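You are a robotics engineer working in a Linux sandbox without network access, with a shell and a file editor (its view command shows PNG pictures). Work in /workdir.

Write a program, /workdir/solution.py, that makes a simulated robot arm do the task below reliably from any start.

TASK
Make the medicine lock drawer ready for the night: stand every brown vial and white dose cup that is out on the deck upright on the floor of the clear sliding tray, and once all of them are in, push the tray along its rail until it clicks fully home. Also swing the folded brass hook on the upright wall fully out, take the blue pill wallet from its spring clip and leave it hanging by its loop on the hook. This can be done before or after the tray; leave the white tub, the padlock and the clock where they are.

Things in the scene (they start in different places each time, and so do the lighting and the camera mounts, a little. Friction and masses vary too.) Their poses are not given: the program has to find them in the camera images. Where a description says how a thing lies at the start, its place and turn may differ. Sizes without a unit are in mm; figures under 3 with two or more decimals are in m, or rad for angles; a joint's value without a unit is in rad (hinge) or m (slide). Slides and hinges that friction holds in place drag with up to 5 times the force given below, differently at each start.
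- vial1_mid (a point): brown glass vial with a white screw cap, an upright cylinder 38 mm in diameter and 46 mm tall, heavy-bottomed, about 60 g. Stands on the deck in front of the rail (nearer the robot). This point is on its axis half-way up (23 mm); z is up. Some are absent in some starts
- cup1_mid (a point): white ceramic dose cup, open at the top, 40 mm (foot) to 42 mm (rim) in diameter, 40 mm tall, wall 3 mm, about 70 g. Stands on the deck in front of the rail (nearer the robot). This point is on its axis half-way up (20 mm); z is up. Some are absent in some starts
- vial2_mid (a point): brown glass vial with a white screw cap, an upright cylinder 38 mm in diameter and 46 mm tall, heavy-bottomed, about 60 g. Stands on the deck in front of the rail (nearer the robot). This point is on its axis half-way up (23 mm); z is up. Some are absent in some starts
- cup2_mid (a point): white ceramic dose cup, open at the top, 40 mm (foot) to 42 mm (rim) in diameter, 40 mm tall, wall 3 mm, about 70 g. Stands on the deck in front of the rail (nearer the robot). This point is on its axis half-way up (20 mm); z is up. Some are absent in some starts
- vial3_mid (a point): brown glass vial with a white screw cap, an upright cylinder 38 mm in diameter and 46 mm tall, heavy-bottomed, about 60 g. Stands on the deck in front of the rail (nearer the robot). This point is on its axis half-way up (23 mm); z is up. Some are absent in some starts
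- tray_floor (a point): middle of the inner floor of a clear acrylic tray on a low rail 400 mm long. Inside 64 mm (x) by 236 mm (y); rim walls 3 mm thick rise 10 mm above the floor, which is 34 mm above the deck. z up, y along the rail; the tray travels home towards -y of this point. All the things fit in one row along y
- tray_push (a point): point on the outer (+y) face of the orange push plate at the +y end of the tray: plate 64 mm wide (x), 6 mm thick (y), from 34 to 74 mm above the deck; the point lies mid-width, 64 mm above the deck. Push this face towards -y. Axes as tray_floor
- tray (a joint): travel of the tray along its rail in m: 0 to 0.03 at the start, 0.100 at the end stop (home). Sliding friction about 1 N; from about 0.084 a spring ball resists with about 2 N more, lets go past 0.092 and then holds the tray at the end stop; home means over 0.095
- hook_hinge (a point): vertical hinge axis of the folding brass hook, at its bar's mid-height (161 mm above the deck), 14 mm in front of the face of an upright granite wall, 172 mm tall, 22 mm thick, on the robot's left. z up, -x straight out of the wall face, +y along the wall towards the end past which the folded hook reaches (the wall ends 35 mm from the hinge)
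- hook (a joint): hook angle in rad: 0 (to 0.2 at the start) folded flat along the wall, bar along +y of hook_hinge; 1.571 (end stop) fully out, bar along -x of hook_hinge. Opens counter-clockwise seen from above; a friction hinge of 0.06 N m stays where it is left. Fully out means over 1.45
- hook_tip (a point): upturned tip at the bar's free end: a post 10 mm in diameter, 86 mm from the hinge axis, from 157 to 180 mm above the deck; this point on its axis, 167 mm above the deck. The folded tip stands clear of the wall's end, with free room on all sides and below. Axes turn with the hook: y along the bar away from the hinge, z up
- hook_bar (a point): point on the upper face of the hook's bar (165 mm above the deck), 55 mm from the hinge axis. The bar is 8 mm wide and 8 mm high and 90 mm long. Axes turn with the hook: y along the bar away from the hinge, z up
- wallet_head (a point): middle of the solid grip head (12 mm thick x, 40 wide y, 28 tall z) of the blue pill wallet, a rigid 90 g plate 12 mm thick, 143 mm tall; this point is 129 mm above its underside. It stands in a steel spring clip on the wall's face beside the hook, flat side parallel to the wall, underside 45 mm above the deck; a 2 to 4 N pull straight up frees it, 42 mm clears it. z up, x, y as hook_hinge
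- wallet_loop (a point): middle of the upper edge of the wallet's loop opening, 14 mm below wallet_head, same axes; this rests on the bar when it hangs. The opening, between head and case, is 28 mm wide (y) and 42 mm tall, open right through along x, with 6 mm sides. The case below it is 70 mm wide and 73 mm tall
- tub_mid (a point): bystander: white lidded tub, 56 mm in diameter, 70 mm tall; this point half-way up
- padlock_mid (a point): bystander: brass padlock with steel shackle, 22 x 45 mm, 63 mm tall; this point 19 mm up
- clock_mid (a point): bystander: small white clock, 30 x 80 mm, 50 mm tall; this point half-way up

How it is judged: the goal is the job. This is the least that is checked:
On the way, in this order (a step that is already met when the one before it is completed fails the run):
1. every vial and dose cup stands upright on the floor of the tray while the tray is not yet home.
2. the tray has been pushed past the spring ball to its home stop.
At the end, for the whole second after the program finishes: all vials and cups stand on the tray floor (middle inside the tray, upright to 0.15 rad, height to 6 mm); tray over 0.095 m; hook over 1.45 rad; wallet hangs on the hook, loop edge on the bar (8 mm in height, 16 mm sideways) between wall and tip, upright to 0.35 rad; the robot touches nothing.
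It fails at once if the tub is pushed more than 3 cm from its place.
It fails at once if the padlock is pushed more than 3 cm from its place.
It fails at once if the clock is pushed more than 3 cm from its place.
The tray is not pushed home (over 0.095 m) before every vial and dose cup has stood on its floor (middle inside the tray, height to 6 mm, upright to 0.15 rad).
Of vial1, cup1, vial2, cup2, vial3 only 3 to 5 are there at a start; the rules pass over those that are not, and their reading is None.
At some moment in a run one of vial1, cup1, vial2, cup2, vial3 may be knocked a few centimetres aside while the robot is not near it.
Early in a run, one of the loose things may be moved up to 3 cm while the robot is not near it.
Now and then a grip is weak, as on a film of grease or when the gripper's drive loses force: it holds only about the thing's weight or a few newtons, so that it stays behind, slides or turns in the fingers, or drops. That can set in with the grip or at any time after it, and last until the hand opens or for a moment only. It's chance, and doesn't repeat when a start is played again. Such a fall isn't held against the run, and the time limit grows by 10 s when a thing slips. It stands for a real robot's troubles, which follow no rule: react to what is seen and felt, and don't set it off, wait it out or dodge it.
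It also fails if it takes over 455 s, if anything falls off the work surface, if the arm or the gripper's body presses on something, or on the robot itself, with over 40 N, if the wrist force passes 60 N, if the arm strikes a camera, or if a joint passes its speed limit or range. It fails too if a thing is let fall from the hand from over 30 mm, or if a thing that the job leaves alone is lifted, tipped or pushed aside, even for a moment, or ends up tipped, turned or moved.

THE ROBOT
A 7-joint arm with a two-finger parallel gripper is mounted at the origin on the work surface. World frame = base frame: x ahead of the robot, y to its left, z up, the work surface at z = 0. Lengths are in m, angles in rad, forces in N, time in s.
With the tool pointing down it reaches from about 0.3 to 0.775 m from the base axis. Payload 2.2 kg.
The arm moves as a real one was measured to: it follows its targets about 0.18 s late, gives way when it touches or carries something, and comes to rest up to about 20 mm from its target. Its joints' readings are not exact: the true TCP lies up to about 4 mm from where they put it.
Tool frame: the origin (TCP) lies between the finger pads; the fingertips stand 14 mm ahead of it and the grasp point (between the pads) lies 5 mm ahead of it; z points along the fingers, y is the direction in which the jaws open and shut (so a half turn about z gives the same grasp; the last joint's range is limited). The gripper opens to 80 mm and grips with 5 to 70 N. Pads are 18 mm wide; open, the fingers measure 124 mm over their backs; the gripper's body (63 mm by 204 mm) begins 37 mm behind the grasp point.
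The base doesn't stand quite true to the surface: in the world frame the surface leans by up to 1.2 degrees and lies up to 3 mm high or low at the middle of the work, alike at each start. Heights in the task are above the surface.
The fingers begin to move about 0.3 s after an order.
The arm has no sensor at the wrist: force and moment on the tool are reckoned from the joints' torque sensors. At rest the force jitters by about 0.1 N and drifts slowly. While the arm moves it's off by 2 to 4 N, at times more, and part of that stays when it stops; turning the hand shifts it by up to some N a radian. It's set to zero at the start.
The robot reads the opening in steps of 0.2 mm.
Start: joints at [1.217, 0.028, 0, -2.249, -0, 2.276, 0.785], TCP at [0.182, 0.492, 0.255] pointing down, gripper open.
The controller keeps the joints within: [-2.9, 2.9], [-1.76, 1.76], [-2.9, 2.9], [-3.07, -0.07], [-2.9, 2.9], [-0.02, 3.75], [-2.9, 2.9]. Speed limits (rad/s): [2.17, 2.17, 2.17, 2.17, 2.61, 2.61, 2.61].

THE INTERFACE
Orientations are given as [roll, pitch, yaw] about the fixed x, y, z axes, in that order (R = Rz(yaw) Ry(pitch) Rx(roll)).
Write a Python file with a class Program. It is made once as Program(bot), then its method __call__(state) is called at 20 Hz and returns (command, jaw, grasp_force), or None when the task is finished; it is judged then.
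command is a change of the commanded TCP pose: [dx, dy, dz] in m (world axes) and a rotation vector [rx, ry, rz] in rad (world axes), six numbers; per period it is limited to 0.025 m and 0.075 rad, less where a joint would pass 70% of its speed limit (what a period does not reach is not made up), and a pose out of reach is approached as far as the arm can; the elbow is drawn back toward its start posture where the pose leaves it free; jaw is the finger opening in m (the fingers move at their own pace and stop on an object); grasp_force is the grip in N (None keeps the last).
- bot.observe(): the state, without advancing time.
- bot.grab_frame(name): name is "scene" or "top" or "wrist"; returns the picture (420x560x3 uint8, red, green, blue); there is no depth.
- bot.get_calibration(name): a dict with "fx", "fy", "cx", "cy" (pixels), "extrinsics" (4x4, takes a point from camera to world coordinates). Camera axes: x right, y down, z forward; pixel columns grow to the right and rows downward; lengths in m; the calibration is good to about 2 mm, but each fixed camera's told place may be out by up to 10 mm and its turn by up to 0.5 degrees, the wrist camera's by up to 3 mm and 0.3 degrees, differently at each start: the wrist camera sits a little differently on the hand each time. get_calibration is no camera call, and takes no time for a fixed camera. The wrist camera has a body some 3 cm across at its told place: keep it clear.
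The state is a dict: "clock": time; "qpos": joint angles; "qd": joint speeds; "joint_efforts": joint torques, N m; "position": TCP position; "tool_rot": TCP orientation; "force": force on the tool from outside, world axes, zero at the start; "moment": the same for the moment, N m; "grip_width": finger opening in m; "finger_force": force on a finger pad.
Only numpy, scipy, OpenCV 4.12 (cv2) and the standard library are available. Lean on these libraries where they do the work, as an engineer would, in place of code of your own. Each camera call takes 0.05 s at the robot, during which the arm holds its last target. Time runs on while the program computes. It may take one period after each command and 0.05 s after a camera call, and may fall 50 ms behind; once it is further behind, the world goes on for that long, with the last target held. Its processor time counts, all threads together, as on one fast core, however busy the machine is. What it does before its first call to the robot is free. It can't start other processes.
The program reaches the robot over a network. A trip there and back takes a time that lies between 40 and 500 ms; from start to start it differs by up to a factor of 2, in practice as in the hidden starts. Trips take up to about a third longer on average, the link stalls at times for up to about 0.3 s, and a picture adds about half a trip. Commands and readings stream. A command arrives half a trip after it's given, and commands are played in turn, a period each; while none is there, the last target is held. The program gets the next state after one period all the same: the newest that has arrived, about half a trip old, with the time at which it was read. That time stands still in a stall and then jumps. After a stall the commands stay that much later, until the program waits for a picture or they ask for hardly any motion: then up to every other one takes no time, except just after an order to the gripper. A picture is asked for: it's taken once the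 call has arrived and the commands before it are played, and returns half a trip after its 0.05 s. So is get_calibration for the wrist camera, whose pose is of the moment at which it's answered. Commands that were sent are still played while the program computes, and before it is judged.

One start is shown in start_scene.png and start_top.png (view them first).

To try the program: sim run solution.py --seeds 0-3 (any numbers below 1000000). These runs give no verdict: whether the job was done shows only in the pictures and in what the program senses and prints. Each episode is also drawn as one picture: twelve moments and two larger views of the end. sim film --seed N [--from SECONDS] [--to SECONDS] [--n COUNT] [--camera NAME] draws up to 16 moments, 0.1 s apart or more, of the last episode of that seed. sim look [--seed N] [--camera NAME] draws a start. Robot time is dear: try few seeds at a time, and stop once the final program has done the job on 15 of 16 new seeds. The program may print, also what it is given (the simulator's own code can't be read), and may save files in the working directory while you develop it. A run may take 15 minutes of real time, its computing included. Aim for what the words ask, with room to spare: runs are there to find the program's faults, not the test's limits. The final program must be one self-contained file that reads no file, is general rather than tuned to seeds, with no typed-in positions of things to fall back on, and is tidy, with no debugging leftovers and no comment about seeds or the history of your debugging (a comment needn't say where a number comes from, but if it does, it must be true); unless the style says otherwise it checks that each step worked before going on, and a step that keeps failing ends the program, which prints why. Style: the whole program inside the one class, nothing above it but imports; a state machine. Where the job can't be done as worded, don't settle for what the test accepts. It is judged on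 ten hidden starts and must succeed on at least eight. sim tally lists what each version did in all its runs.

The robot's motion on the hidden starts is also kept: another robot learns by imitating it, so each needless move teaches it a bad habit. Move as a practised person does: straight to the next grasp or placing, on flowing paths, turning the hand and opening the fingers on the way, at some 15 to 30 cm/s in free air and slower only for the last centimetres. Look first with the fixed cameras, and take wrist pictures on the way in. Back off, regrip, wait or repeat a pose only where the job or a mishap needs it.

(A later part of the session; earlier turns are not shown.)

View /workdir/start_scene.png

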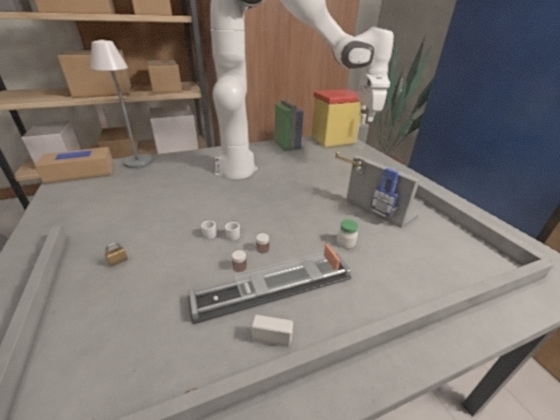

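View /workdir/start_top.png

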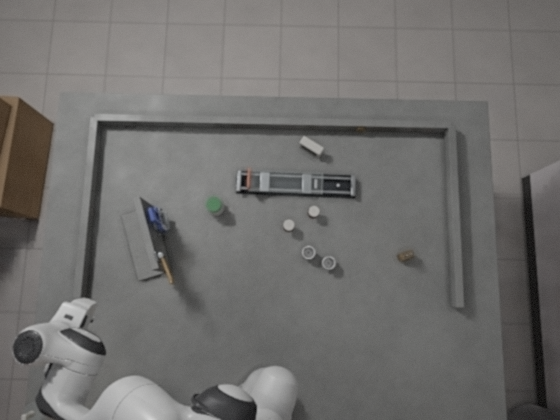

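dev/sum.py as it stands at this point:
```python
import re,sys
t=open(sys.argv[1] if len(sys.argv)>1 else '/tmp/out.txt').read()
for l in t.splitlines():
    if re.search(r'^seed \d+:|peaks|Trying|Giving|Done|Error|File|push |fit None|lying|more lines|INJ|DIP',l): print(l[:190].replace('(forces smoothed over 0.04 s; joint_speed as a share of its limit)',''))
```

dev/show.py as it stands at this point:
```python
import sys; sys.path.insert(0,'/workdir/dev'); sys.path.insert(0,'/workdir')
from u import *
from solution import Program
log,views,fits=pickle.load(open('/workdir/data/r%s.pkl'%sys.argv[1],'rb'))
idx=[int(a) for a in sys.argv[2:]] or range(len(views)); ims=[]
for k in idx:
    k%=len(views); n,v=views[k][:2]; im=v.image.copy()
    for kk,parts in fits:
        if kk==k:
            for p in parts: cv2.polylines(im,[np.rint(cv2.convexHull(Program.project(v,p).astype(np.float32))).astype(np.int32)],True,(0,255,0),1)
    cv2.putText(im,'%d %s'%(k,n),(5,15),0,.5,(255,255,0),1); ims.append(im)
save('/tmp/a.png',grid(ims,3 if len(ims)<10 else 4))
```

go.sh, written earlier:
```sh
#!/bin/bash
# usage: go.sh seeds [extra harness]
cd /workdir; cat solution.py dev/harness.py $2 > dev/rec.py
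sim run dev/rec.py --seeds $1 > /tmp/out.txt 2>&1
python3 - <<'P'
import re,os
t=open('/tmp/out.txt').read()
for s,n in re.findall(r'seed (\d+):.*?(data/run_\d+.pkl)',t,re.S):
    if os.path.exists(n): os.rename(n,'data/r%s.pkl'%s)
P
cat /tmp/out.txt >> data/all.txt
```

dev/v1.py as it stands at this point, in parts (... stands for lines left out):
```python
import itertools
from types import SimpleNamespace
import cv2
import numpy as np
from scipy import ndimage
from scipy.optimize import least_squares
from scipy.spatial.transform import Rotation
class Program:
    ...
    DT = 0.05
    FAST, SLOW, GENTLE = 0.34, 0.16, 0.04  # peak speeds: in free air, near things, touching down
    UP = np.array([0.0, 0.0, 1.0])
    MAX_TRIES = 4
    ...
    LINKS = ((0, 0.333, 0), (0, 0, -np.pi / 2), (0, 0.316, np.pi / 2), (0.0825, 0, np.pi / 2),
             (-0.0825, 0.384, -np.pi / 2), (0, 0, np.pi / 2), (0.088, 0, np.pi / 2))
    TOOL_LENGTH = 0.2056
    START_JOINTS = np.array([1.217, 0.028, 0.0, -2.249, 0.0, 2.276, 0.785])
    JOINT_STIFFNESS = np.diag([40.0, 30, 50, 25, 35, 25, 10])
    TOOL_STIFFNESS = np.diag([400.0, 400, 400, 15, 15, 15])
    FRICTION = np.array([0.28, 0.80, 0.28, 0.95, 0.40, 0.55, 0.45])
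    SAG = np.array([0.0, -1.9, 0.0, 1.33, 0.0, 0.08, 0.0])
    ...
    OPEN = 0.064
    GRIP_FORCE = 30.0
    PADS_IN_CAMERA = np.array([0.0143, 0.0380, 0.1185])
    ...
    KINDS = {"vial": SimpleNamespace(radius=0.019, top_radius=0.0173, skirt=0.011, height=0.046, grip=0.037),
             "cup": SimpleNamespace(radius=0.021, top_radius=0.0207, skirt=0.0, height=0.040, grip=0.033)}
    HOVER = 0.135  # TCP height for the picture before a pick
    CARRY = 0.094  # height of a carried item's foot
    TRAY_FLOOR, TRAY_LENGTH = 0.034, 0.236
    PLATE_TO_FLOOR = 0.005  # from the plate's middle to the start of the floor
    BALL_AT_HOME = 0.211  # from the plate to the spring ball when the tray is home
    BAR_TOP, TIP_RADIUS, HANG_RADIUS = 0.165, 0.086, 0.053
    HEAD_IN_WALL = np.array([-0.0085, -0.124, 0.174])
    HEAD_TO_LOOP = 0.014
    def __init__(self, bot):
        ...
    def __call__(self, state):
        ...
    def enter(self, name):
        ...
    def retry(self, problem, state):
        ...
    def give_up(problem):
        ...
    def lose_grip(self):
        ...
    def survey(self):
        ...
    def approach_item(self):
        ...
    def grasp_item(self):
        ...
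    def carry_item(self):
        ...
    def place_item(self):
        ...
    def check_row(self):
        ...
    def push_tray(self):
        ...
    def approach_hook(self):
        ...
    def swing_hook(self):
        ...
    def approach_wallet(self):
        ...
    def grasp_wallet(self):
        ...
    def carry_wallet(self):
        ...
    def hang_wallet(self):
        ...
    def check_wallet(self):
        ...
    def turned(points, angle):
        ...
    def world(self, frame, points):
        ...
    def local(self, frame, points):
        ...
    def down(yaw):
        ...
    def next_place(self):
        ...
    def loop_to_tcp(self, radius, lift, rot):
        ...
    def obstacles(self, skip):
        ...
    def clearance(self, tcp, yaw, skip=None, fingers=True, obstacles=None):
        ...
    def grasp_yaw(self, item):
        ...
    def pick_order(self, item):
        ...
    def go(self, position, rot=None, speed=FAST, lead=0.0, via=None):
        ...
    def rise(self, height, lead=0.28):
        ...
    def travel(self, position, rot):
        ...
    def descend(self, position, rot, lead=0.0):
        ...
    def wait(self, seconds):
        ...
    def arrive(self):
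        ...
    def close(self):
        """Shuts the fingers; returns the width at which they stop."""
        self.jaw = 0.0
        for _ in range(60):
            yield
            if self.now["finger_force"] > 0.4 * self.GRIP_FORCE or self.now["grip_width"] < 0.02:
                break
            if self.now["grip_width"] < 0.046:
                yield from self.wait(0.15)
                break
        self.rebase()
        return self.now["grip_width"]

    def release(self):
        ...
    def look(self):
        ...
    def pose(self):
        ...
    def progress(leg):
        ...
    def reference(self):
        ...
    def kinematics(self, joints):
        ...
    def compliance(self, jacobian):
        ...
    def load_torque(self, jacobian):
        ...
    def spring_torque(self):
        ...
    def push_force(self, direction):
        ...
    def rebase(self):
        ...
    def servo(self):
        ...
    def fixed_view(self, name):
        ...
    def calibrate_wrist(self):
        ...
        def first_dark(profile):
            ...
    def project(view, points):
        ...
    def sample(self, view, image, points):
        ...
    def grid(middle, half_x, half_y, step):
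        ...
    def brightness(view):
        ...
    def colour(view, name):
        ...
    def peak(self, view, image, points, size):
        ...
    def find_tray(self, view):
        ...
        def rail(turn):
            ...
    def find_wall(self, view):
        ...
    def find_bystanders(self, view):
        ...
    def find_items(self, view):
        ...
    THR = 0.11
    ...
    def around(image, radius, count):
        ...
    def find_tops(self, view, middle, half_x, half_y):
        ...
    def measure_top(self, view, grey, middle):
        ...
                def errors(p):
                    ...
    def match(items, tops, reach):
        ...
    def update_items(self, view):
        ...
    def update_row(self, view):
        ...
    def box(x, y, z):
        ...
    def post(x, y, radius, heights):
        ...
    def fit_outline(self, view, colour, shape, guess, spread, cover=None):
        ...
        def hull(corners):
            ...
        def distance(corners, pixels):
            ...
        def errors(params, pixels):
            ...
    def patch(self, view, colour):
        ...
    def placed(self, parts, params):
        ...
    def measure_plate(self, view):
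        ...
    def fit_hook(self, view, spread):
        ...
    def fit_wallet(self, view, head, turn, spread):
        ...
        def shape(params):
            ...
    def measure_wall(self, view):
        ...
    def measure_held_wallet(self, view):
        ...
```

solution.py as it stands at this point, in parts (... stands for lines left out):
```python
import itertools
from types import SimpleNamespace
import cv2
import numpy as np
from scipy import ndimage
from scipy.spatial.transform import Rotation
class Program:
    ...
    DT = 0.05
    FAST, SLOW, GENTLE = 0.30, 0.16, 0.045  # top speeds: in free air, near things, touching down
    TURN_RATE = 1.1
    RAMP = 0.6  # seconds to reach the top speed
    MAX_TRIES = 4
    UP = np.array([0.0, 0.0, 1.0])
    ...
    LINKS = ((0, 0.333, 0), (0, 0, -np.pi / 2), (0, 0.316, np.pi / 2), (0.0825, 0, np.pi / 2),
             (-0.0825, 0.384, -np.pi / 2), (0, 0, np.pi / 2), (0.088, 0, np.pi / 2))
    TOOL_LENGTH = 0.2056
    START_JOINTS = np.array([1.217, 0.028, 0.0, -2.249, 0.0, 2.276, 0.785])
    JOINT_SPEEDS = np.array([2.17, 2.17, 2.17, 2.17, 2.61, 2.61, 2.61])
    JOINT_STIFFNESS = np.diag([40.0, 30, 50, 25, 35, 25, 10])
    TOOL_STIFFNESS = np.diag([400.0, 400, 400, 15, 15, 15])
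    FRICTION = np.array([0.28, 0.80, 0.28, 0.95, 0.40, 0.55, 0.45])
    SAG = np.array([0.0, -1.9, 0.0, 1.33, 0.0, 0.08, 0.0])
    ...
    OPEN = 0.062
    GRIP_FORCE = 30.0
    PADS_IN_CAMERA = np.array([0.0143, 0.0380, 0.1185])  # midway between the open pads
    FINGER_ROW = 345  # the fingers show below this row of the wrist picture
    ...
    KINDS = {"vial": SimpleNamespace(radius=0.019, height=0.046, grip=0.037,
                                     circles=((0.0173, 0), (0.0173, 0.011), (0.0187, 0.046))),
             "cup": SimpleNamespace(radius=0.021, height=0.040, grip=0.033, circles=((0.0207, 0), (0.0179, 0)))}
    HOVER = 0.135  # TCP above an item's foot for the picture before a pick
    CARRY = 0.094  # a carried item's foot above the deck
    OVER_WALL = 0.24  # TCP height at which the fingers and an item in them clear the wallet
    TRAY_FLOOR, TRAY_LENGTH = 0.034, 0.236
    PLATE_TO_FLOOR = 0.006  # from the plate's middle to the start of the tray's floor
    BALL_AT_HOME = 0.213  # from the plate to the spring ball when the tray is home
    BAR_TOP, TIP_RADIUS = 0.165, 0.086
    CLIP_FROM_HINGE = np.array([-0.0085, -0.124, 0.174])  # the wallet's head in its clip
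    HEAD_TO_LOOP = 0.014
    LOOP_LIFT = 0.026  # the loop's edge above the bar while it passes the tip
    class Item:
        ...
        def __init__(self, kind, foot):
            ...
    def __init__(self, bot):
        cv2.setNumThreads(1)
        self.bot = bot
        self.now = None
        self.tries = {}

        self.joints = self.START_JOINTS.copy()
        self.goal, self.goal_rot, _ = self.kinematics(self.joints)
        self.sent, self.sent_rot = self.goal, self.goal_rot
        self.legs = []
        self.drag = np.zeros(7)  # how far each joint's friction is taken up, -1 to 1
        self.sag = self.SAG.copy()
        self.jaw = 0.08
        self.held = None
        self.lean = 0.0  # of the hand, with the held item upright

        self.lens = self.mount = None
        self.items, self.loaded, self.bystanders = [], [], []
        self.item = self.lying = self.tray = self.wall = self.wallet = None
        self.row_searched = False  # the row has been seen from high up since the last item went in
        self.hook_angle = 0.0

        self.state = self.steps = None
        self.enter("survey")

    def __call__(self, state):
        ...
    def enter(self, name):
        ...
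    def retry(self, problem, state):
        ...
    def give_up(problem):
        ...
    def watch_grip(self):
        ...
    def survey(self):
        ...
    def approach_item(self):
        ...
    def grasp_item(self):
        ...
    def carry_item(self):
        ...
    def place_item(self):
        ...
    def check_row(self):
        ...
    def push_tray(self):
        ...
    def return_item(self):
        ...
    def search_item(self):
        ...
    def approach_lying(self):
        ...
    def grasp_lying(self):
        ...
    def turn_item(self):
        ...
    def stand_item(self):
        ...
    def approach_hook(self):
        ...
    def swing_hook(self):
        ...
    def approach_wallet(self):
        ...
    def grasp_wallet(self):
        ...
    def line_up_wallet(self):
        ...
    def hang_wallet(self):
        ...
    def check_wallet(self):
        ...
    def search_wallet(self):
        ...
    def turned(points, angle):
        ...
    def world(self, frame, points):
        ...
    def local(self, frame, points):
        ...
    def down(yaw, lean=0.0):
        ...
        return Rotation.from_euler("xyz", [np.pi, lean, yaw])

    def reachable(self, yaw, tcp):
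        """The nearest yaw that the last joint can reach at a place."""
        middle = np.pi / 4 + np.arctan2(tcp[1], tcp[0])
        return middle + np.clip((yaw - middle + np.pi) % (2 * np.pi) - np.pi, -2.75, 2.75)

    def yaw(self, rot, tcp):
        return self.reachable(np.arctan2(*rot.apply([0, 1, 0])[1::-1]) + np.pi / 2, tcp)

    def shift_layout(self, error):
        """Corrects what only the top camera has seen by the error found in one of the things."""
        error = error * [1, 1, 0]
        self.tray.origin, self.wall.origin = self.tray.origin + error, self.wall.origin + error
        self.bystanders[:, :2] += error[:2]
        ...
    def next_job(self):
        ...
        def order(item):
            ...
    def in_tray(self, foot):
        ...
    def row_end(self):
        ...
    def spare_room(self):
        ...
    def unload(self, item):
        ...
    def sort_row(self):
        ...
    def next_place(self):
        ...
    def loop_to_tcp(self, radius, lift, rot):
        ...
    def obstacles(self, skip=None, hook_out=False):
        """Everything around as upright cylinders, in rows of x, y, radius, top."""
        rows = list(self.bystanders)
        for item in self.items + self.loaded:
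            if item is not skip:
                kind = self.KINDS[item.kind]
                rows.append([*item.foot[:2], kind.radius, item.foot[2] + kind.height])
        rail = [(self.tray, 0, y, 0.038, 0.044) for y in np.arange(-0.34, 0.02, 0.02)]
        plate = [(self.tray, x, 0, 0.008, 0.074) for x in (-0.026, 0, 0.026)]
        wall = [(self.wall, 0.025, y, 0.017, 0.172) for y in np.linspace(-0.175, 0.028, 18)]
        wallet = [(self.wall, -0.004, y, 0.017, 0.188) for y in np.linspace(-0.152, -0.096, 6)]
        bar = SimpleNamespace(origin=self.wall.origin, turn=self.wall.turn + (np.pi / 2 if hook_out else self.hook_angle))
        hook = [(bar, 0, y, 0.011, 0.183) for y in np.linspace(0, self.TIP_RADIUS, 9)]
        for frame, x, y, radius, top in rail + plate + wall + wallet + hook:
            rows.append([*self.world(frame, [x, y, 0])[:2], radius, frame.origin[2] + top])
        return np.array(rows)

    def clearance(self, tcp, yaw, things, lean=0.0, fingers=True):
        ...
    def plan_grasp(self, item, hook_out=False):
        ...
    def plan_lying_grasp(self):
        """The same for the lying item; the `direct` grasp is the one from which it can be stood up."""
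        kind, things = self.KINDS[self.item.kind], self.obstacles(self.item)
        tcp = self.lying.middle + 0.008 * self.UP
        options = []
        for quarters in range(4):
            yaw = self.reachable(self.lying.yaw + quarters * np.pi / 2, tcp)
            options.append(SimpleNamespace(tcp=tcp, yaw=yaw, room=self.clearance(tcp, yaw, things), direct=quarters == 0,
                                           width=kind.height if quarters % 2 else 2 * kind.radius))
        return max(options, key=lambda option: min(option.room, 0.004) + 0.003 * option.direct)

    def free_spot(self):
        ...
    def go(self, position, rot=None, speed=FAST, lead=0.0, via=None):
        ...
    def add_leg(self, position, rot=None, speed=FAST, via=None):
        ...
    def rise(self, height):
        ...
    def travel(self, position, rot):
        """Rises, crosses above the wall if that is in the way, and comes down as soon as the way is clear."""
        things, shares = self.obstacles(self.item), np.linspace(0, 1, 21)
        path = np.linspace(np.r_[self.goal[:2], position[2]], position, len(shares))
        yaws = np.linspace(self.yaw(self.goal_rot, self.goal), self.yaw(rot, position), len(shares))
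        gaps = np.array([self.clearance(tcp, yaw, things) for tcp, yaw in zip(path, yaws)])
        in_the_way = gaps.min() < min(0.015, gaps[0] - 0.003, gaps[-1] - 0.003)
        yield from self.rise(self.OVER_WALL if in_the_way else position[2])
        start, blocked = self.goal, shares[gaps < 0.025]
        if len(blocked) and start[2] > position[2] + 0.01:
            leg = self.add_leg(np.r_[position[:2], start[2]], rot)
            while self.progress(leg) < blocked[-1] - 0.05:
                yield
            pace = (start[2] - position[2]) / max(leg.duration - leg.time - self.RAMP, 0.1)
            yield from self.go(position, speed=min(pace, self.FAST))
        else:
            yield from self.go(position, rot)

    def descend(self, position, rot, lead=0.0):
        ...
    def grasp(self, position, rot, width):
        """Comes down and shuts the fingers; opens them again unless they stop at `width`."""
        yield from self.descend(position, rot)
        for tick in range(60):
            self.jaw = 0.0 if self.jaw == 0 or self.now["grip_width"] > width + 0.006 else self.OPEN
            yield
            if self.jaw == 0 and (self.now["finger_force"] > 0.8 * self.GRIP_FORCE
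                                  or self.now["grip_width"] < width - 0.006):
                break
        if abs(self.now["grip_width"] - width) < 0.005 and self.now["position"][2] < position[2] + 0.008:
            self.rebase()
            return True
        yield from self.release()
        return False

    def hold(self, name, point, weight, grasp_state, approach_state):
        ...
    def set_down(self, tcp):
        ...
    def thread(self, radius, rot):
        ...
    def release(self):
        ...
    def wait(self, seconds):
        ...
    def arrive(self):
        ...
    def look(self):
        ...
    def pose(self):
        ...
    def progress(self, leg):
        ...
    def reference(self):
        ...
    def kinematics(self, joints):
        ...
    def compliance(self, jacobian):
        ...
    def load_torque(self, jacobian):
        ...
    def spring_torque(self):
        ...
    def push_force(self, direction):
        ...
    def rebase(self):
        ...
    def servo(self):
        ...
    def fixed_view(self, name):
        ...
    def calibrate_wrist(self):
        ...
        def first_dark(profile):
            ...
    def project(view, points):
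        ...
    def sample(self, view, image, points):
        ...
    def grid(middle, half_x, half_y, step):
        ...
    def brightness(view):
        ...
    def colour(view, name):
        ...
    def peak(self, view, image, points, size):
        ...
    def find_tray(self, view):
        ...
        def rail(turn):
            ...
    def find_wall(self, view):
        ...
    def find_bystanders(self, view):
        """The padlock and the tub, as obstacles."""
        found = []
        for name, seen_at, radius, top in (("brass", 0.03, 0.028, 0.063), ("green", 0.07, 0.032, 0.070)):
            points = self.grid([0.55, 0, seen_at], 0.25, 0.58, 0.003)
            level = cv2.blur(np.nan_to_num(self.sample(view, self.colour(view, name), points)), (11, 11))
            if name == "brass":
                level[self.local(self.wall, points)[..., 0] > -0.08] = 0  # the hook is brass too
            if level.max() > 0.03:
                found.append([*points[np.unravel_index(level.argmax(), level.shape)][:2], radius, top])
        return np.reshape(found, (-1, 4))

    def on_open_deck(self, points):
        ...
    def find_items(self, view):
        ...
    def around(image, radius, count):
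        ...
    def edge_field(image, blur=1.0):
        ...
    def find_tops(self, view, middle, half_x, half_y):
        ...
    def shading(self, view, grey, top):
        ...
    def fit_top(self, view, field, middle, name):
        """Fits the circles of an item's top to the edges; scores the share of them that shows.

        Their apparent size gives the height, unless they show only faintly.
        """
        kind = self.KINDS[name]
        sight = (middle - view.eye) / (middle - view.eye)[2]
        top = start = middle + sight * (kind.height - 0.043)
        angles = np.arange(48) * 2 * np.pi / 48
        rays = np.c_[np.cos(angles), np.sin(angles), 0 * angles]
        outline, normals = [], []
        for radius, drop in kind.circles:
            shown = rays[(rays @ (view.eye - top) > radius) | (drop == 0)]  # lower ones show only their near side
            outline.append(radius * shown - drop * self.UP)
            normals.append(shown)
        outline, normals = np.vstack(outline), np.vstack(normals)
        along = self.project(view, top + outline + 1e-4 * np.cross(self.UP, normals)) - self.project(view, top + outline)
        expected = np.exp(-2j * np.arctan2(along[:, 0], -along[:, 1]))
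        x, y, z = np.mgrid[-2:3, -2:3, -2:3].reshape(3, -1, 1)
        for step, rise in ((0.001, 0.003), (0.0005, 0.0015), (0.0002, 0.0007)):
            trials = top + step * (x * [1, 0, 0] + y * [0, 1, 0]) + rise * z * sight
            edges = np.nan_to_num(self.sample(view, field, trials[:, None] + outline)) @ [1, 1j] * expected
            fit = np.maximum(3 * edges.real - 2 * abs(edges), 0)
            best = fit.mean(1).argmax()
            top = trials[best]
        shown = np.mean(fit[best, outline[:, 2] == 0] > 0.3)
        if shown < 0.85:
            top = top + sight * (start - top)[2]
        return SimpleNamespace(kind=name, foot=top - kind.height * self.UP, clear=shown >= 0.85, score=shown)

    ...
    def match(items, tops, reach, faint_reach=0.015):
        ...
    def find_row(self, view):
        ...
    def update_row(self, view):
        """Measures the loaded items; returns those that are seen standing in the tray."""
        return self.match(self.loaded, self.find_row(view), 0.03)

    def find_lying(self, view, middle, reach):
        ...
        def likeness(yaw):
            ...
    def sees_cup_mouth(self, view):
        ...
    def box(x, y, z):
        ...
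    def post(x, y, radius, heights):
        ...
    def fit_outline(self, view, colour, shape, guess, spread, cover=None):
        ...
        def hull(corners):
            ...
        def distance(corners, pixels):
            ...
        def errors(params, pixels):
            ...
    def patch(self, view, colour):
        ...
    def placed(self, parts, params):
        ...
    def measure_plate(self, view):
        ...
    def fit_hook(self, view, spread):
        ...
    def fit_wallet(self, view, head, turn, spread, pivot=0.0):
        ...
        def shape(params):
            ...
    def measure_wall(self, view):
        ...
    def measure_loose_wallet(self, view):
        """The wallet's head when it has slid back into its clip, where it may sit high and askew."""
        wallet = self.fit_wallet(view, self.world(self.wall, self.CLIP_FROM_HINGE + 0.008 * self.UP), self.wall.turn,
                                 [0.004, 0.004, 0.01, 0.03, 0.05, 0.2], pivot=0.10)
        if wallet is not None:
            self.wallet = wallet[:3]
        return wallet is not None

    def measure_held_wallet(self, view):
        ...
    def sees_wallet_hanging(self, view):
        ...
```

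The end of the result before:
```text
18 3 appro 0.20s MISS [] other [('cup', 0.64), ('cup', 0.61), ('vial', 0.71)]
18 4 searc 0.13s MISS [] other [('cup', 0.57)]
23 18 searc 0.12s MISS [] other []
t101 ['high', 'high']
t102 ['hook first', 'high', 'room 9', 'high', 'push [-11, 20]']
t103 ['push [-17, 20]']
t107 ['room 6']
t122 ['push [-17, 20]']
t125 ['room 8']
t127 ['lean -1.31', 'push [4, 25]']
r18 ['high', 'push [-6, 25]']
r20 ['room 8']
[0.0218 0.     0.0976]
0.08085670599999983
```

```bash
cd /workdir; python3 - <<'P'
s=open('solution.py').read()
def rep(a,b):
    global s
    assert s.count(a)==1,(a,s.count(a)); s=s.replace(a,b)
rep('''        gaps = np.array([self.clearance(tcp, yaw, things) for tcp, yaw in zip(path, yaws)])
''','''        leans = np.linspace(self.goal_rot.as_euler("xyz")[1], rot.as_euler("xyz")[1], len(shares)).clip(0)
        gaps = np.array([self.clearance(tcp, yaw, things, lean) for tcp, yaw, lean in zip(path, yaws, leans)])
''')
open('solution.py','w').write(s)
P
cat > dev/lean.py <<'P'

Rec=Program
class Program(Rec):
    def plan_grasp(s,item,hook_out=False):
        p=super().plan_grasp(item,hook_out)
        if len(s.loaded) in(0,2) and s.clearance(p.tcp,p.yaw,s.obstacles(item),.22)>.006: p.lean=.22
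        return p
P
dev/go.sh 24,25 dev/lean.py; python3 dev/sum.py;  grep -E "tops|place_item|fit " /tmp/out.txt | cut -c1-170 | head -60; python3 dev/show.py 24 1 2 5 6 7 8 9 10 -1
```

View /tmp/a.png

```text
seed 24: ran (76.31 s, 2.26 s of it while the program computed)
  peaks : {'wrist_N': 12.88, 'joint_speed': 0.53}
    Trying again: the row has been disturbed
         push 11.6 [-3.0595  9.8104 -3.1609] to_go 0.095 [-0.0007 -0.0854  0.0644]
    Done: the tray is loaded and home, and the wallet hangs on the hook
seed 25: ran (78.94 s, 1.74 s of it while the program computed)
  peaks : {'wrist_N': 16.53, 'joint_speed': 0.54}
         push 12.0 [-1.4281 12.9662  2.7905] to_go 0.07399999999999998 [-0.0002 -0.0627  0.0642]
    Done: the tray is loaded and home, and the wallet hangs on the hook
         tops [('vial', [547.8, 33.7, -0.7])]
         fit [ 0.694   0.1027 -0.      0.0506] d [-0.0037 -0.     -0.     -0.0394] 0.89
    11.4 place_item err [0. 0. 0.] w 37.5 F [-1.7  0.1  0.3]
         tops [('vial', [415.5, 123.5, -2.2])]
         tops [('vial', [694.2, 68.5, 32.5])]
    21.4 place_item err [0.2 0.1 0.3] w 37.5 F [-2.1 -2.4 -2.8]
         tops [('vial', [393.0, -304.4, -5.3])]
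         tops [('vial', [712.7, -36.0, 32.5])]
         tops [('vial', [696.0, 64.0, 31.7]), ('vial', [714.2, -41.6, 28.7])]
         tops [('cup', [700.7, 57.8, 4.4]), ('cup', [725.2, -65.6, -6.8])]
         tops [('vial', [391.1, -302.7, -4.6])]
         tops [('vial', [711.4, -34.3, 32.5])]
    48.5 place_item err [0. 0. 0.] w 37.5 F [-2.5 -1.5 -2.2]
         tops [('vial', [710.1, -40.6, 28.1]), ('vial', [706.4, -89.4, 30.9]), ('vial', [692.8, 64.4, 28.7])]
         fit [ 0.5207  0.2731 -0.0003  1.8471] d [-0.0044 -0.0056 -0.0003 -0.0167] 0.94
         fit [ 0.6423  0.2803  0.1721  1.703   0.0003 -0.0001] d [-0.0025  0.002  -0.0016  0.0221  0.0003 -0.0001] 0.42
         fit [ 0.5199  0.274  -0.0002  3.2734] d [-0.0008  0.0008  0.0001  0.0043] 5.90
         fit [0.6435 0.2818 0.1716 1.7041 0.0003 0.0001] d [-0.0005  0.0005 -0.0022  0.0058  0.0003  0.0001] 0.42
         fit [ 0.5179  0.2784 -0.0004  3.2841] d [-0.0021  0.0044 -0.0003  0.0106] 0.95
         fit [0.534  0.1562 0.2093 1.7043 0.0022 0.0091] d [-0.0008  0.0013  0.0036  0.0014  0.0022  0.0091] 8.61
         fit [ 0.519   0.2759 -0.0007  3.2861] d [ 0.0012 -0.0025 -0.0003  0.0021] 0.88
         fit [ 0.5237  0.231   0.1762  1.7062  0.0171 -0.0304] d [-0.0025  0.0046 -0.0021 -0.0091  0.0171 -0.0304] 0.74
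         tops [('cup', [525.9, -176.2, -2.3])]
         fit [ 0.7027  0.0482 -0.0019 -0.0575] d [ 0.0048 -0.0026 -0.0019 -0.0325] 0.93
    12.8 place_item err [-0. -0. -0.] w 41.1 F [-3.2 -0.4 -0.9]
         tops [('vial', [438.1, -67.4, -4.4])]
         tops []
    23.2 place_item err [-0. -0. -0.] w 37.5 F [-3.1  0.2  2.3]
         tops [('cup', [426.1, 4.3, -0.7])]
         tops []
    33.4 place_item err [-0.  0. -0.] w 40.2 F [-2.2 -0.5  3. ]
         tops [('vial', [334.9, -278.1, -4.6])]
         tops []
    44.5 place_item err [-0.  0. -0.] w 37.5 F [-2.6  0.3  2.3]
         tops [('cup', [699.6, 3.3, 31.4]), ('cup', [696.6, -94.6, 34.4]), ('vial', [698.1, -46.6, 29.1]), ('vial', [695.3, -148.0, 31.4])]
         fit [ 0.494   0.1842 -0.0022  1.6682] d [-0.0051 -0.002  -0.0004 -0.0078] 0.99
         fit [ 0.6176  0.1842  0.1703  1.6232  0.0004 -0.    ] d [-0.0008  0.0009 -0.0015 -0.0092  0.0004 -0.    ] 0.38
         fit [ 0.4933  0.1846 -0.0025  3.2192] d [-0.0008  0.0005 -0.0003  0.0089] 7.75
         fit [ 0.6177  0.1853  0.1699  1.6442  0.0004 -0.0001] d [ 0.0001  0.0007 -0.0016  0.0047  0.0004 -0.0001] 0.38
         fit [ 0.4933  0.1881 -0.0035  3.2213] d [-0.      0.0035 -0.001   0.0021] 0.98
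         fit [ 0.5007  0.0649  0.2081  1.6488  0.005  -0.0065] d [-0.0008  0.0008  0.0037  0.0039  0.005  -0.0065] 9.58
         fit [ 0.4951  0.1854 -0.0032  3.2094] d [ 0.0018 -0.0027  0.0003 -0.0119] 0.89
         fit [ 0.4969  0.1391  0.1732  1.6408 -0.0067  0.003 ] d [-0.0016  0.0036 -0.0026  0.0022 -0.0067  0.003 ] 0.68
```

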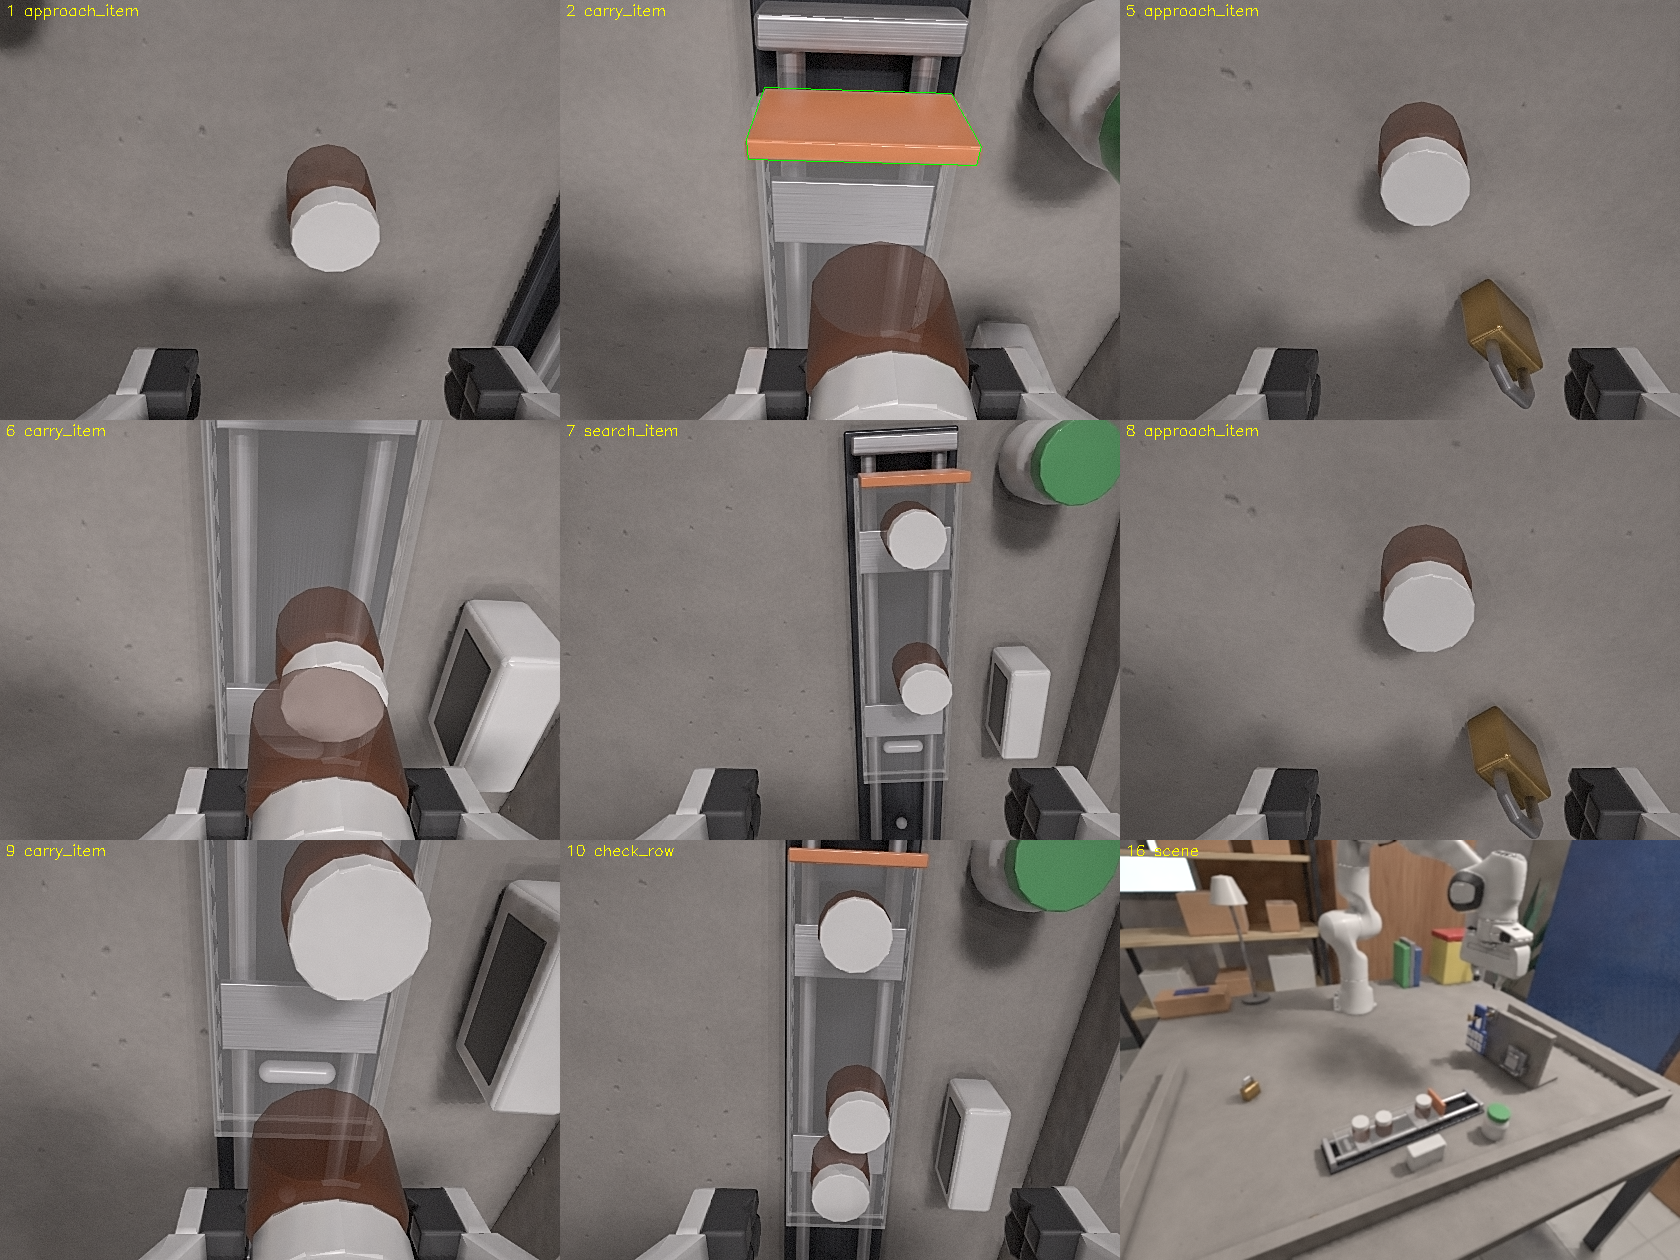

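```bash
cd /workdir; python3 - <<'P'
import re
s=open('solution.py').read()
def rep(a,b):
    global s
    assert s.count(a)==1,(a,s.count(a)); s=s.replace(a,b)
rep("self.find_row(view), 0.03)","self.find_row(view), 0.09)")
s=re.sub(r"\n +self\.last_(fit|lying) = .*","",s)
rep('''        for tick in range(60):
            self.jaw''','''        for _ in range(60):
            self.jaw''')
rep('''        bar = SimpleNamespace(origin=self.wall.origin, turn=self.wall.turn + (np.pi / 2 if hook_out else self.hook_angle))
''','''        angle = np.pi / 2 if hook_out else self.hook_angle
        bar = SimpleNamespace(origin=self.wall.origin, turn=self.wall.turn + angle)
''')
rep('''            options.append(SimpleNamespace(tcp=tcp, yaw=yaw, room=self.clearance(tcp, yaw, things), direct=quarters == 0,
                                           width=kind.height if quarters % 2 else 2 * kind.radius))
''','''            options.append(SimpleNamespace(tcp=tcp, yaw=yaw, room=self.clearance(tcp, yaw, things),
                                           width=kind.height if quarters % 2 else 2 * kind.radius,
                                           direct=quarters == 0))
''')
rep('''        along = self.project(view, top + outline + 1e-4 * np.cross(self.UP, normals)) - self.project(view, top + outline)
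''','''        tangents = 1e-4 * np.cross(self.UP, normals)
        along = self.project(view, top + outline + tangents) - self.project(view, top + outline)
''')
rep('''        """The same for the lying item; the `direct` grasp is the one from which it can be stood up."""''','''        """A grasp with room for the lying item; the `direct` one is that from which it can be stood up."""''')
rep('''        """The wallet's head when it has slid back into its clip, where it may sit high and askew."""''','''        """Measures the wallet after it has slid back into its clip, where it may sit high and askew."""''')
rep('''    def yaw(self, rot, tcp):
''','''    def yaw(self, rot, tcp):
        """The yaw of the hand's camera side, counted as the last joint reaches it."""
''')
rep("        self.items, self.loaded, self.bystanders = [], [], []\n        self.item = self.lying = self.tray = self.wall = self.wallet = None\n","        self.items, self.loaded = [], []  # still to be put in, and standing in the row\n        self.item = self.lying = self.tray = self.wall = self.wallet = self.bystanders = None\n")
rep('''        """The padlock and the tub, as obstacles."""''','''        """The padlock and the tub's green lid, as rows of x, y, radius, top."""''')
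open('solution.py','w').write(s)
P
awk 'length>120{print FILENAME": "FNR}' solution.py; python3 -m pyflakes solution.py 2>&1 | head; python3 - <<'P'
import re
s=open('/workdir/solution.py').read()
for n in re.findall(r'def (\w+)',s)+re.findall(r'\b([A-Z_]{3,})\b',s):
    if len(re.findall(r'\b'+n+r'\b',s))<2 and not n.startswith('__'): print('once',n)
P
cp solution.py dev/v4.py; sim run solution.py --seeds 30-37 2>&1 | tee data/final1.txt | cut -c1-200
```

```text
once INTER_LINEAR
once BORDER_REPLICATE
once INTER_AREA
once TM_CCORR
once MORPH_CROSS
once MORPH_OPEN
seed 30: ran (59.18 s, 0.8 s of it while the program computed)
  peaks (forces smoothed over 0.04 s; joint_speed as a share of its limit): {'wrist_N': 16.76, 'joint_speed': 0.55}
  printed:
    Done: the tray is loaded and home, and the wallet hangs on the hook
seed 31: ran (70.3 s, 1.07 s of it while the program computed)
  peaks (forces smoothed over 0.04 s; joint_speed as a share of its limit): {'wrist_N': 17.94, 'joint_speed': 0.52}
  printed:
    Done: the tray is loaded and home, and the wallet hangs on the hook
seed 32: ran (82.37 s, 1.48 s of it while the program computed)
  peaks (forces smoothed over 0.04 s; joint_speed as a share of its limit): {'wrist_N': 14.98, 'joint_speed': 0.6}
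  printed:
    Trying again: the item stayed behind
    Trying again: the grip on the item is weak
    Trying again: an item does not stand where it was put
    Done: the tray is loaded and home, and the wallet hangs on the hook
seed 33: ran (62.07 s, 0.92 s of it while the program computed)
  peaks (forces smoothed over 0.04 s; joint_speed as a share of its limit): {'wrist_N': 16.78, 'joint_speed': 0.53}
  printed:
    Trying again: the grip on the item is weak
    Done: the tray is loaded and home, and the wallet hangs on the hook
seed 34: ran (71.77 s, 1.07 s of it while the program computed)
  peaks (forces smoothed over 0.04 s; joint_speed as a share of its limit): {'wrist_N': 19.63, 'joint_speed': 0.53}
  printed:
    Trying again: the grip on the item is weak
    Done: the tray is loaded and home, and the wallet hangs on the hook
seed 35: ran (64.43 s, 0.77 s of it while the program computed)
  peaks (forces smoothed over 0.04 s; joint_speed as a share of its limit): {'wrist_N': 15.12, 'joint_speed': 0.5}
  printed:
    Done: the tray is loaded and home, and the wallet hangs on the hook
seed 36: ran (54.14 s, 0.88 s of it while the program computed)
  peaks (forces smoothed over 0.04 s; joint_speed as a share of its limit): {'wrist_N': 18.02, 'joint_speed': 0.44}
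  printed:
    Done: the tray is loaded and home, and the wallet hangs on the hook
seed 37: ran (83.0 s, 0.89 s of it while the program computed)
  peaks (forces smoothed over 0.04 s; joint_speed as a share of its limit): {'wrist_N': 14.06, 'joint_speed': 0.48}
  printed:
    Done: the tray is loaded and home, and the wallet hangs on the hook
seed 30 drawn, picture: /workdir/pics/film_99_30.png
seed 31 drawn, picture: /workdir/pics/film_99_31.png
seed 32 drawn, picture: /workdir/pics/film_99_32.png
seed 33 drawn, picture: /workdir/pics/film_99_33.png
seed 34 drawn, picture: /workdir/pics/film_99_34.png
seed 35 drawn, picture: /workdir/pics/film_99_35.png
seed 36 drawn, picture: /workdir/pics/film_99_36.png
seed 37 drawn, picture: /workdir/pics/film_99_37.png
8 run
```

View /workdir/pics/film_99_32.png

```bash
cd /workdir; sim tally | tail -4
```

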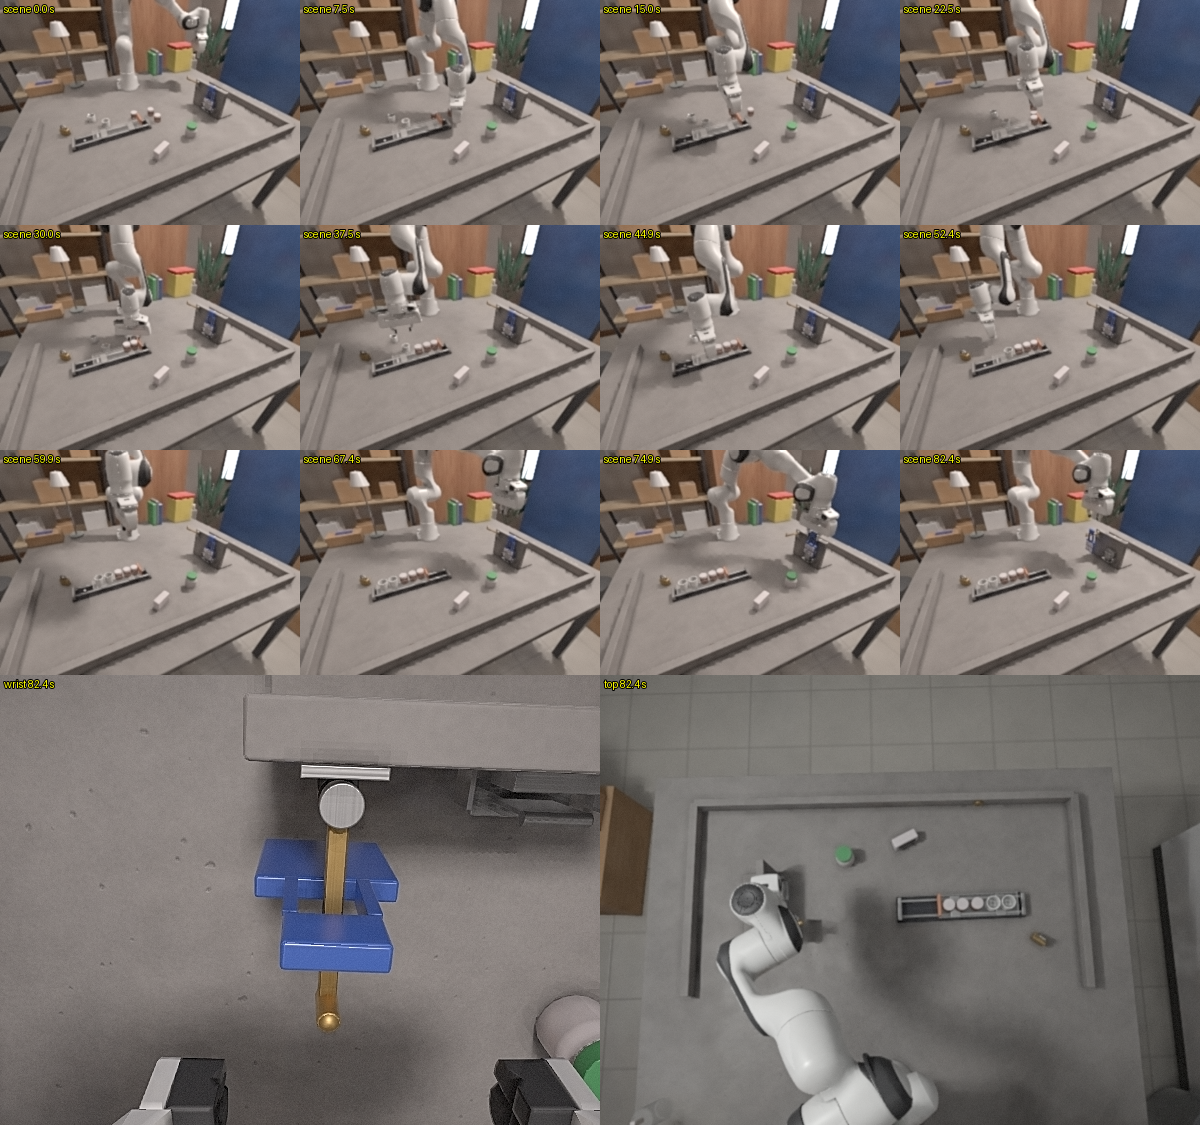

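```text
version 15, dev/probe2.py: 36 runs, on seeds 100-135; peak wrist force 0 N, highest fall 0 mm, largest shift of a thing to be left alone 0 mm
version 16, dev/rec.py: 4 runs, on seeds 21,102,107,127; peak wrist force 21 N, highest fall 2 mm, largest shift of a thing to be left alone 0 mm
version 17, dev/rec.py: 2 runs, on seeds 24-25; peak wrist force 16 N, highest fall 0 mm, largest shift of a thing to be left alone 0 mm
version 18, solution.py as it stands: 8 runs, on seeds 30-37; peak wrist force 20 N, highest fall 0 mm, largest shift of a thing to be left alone 0 mm
```

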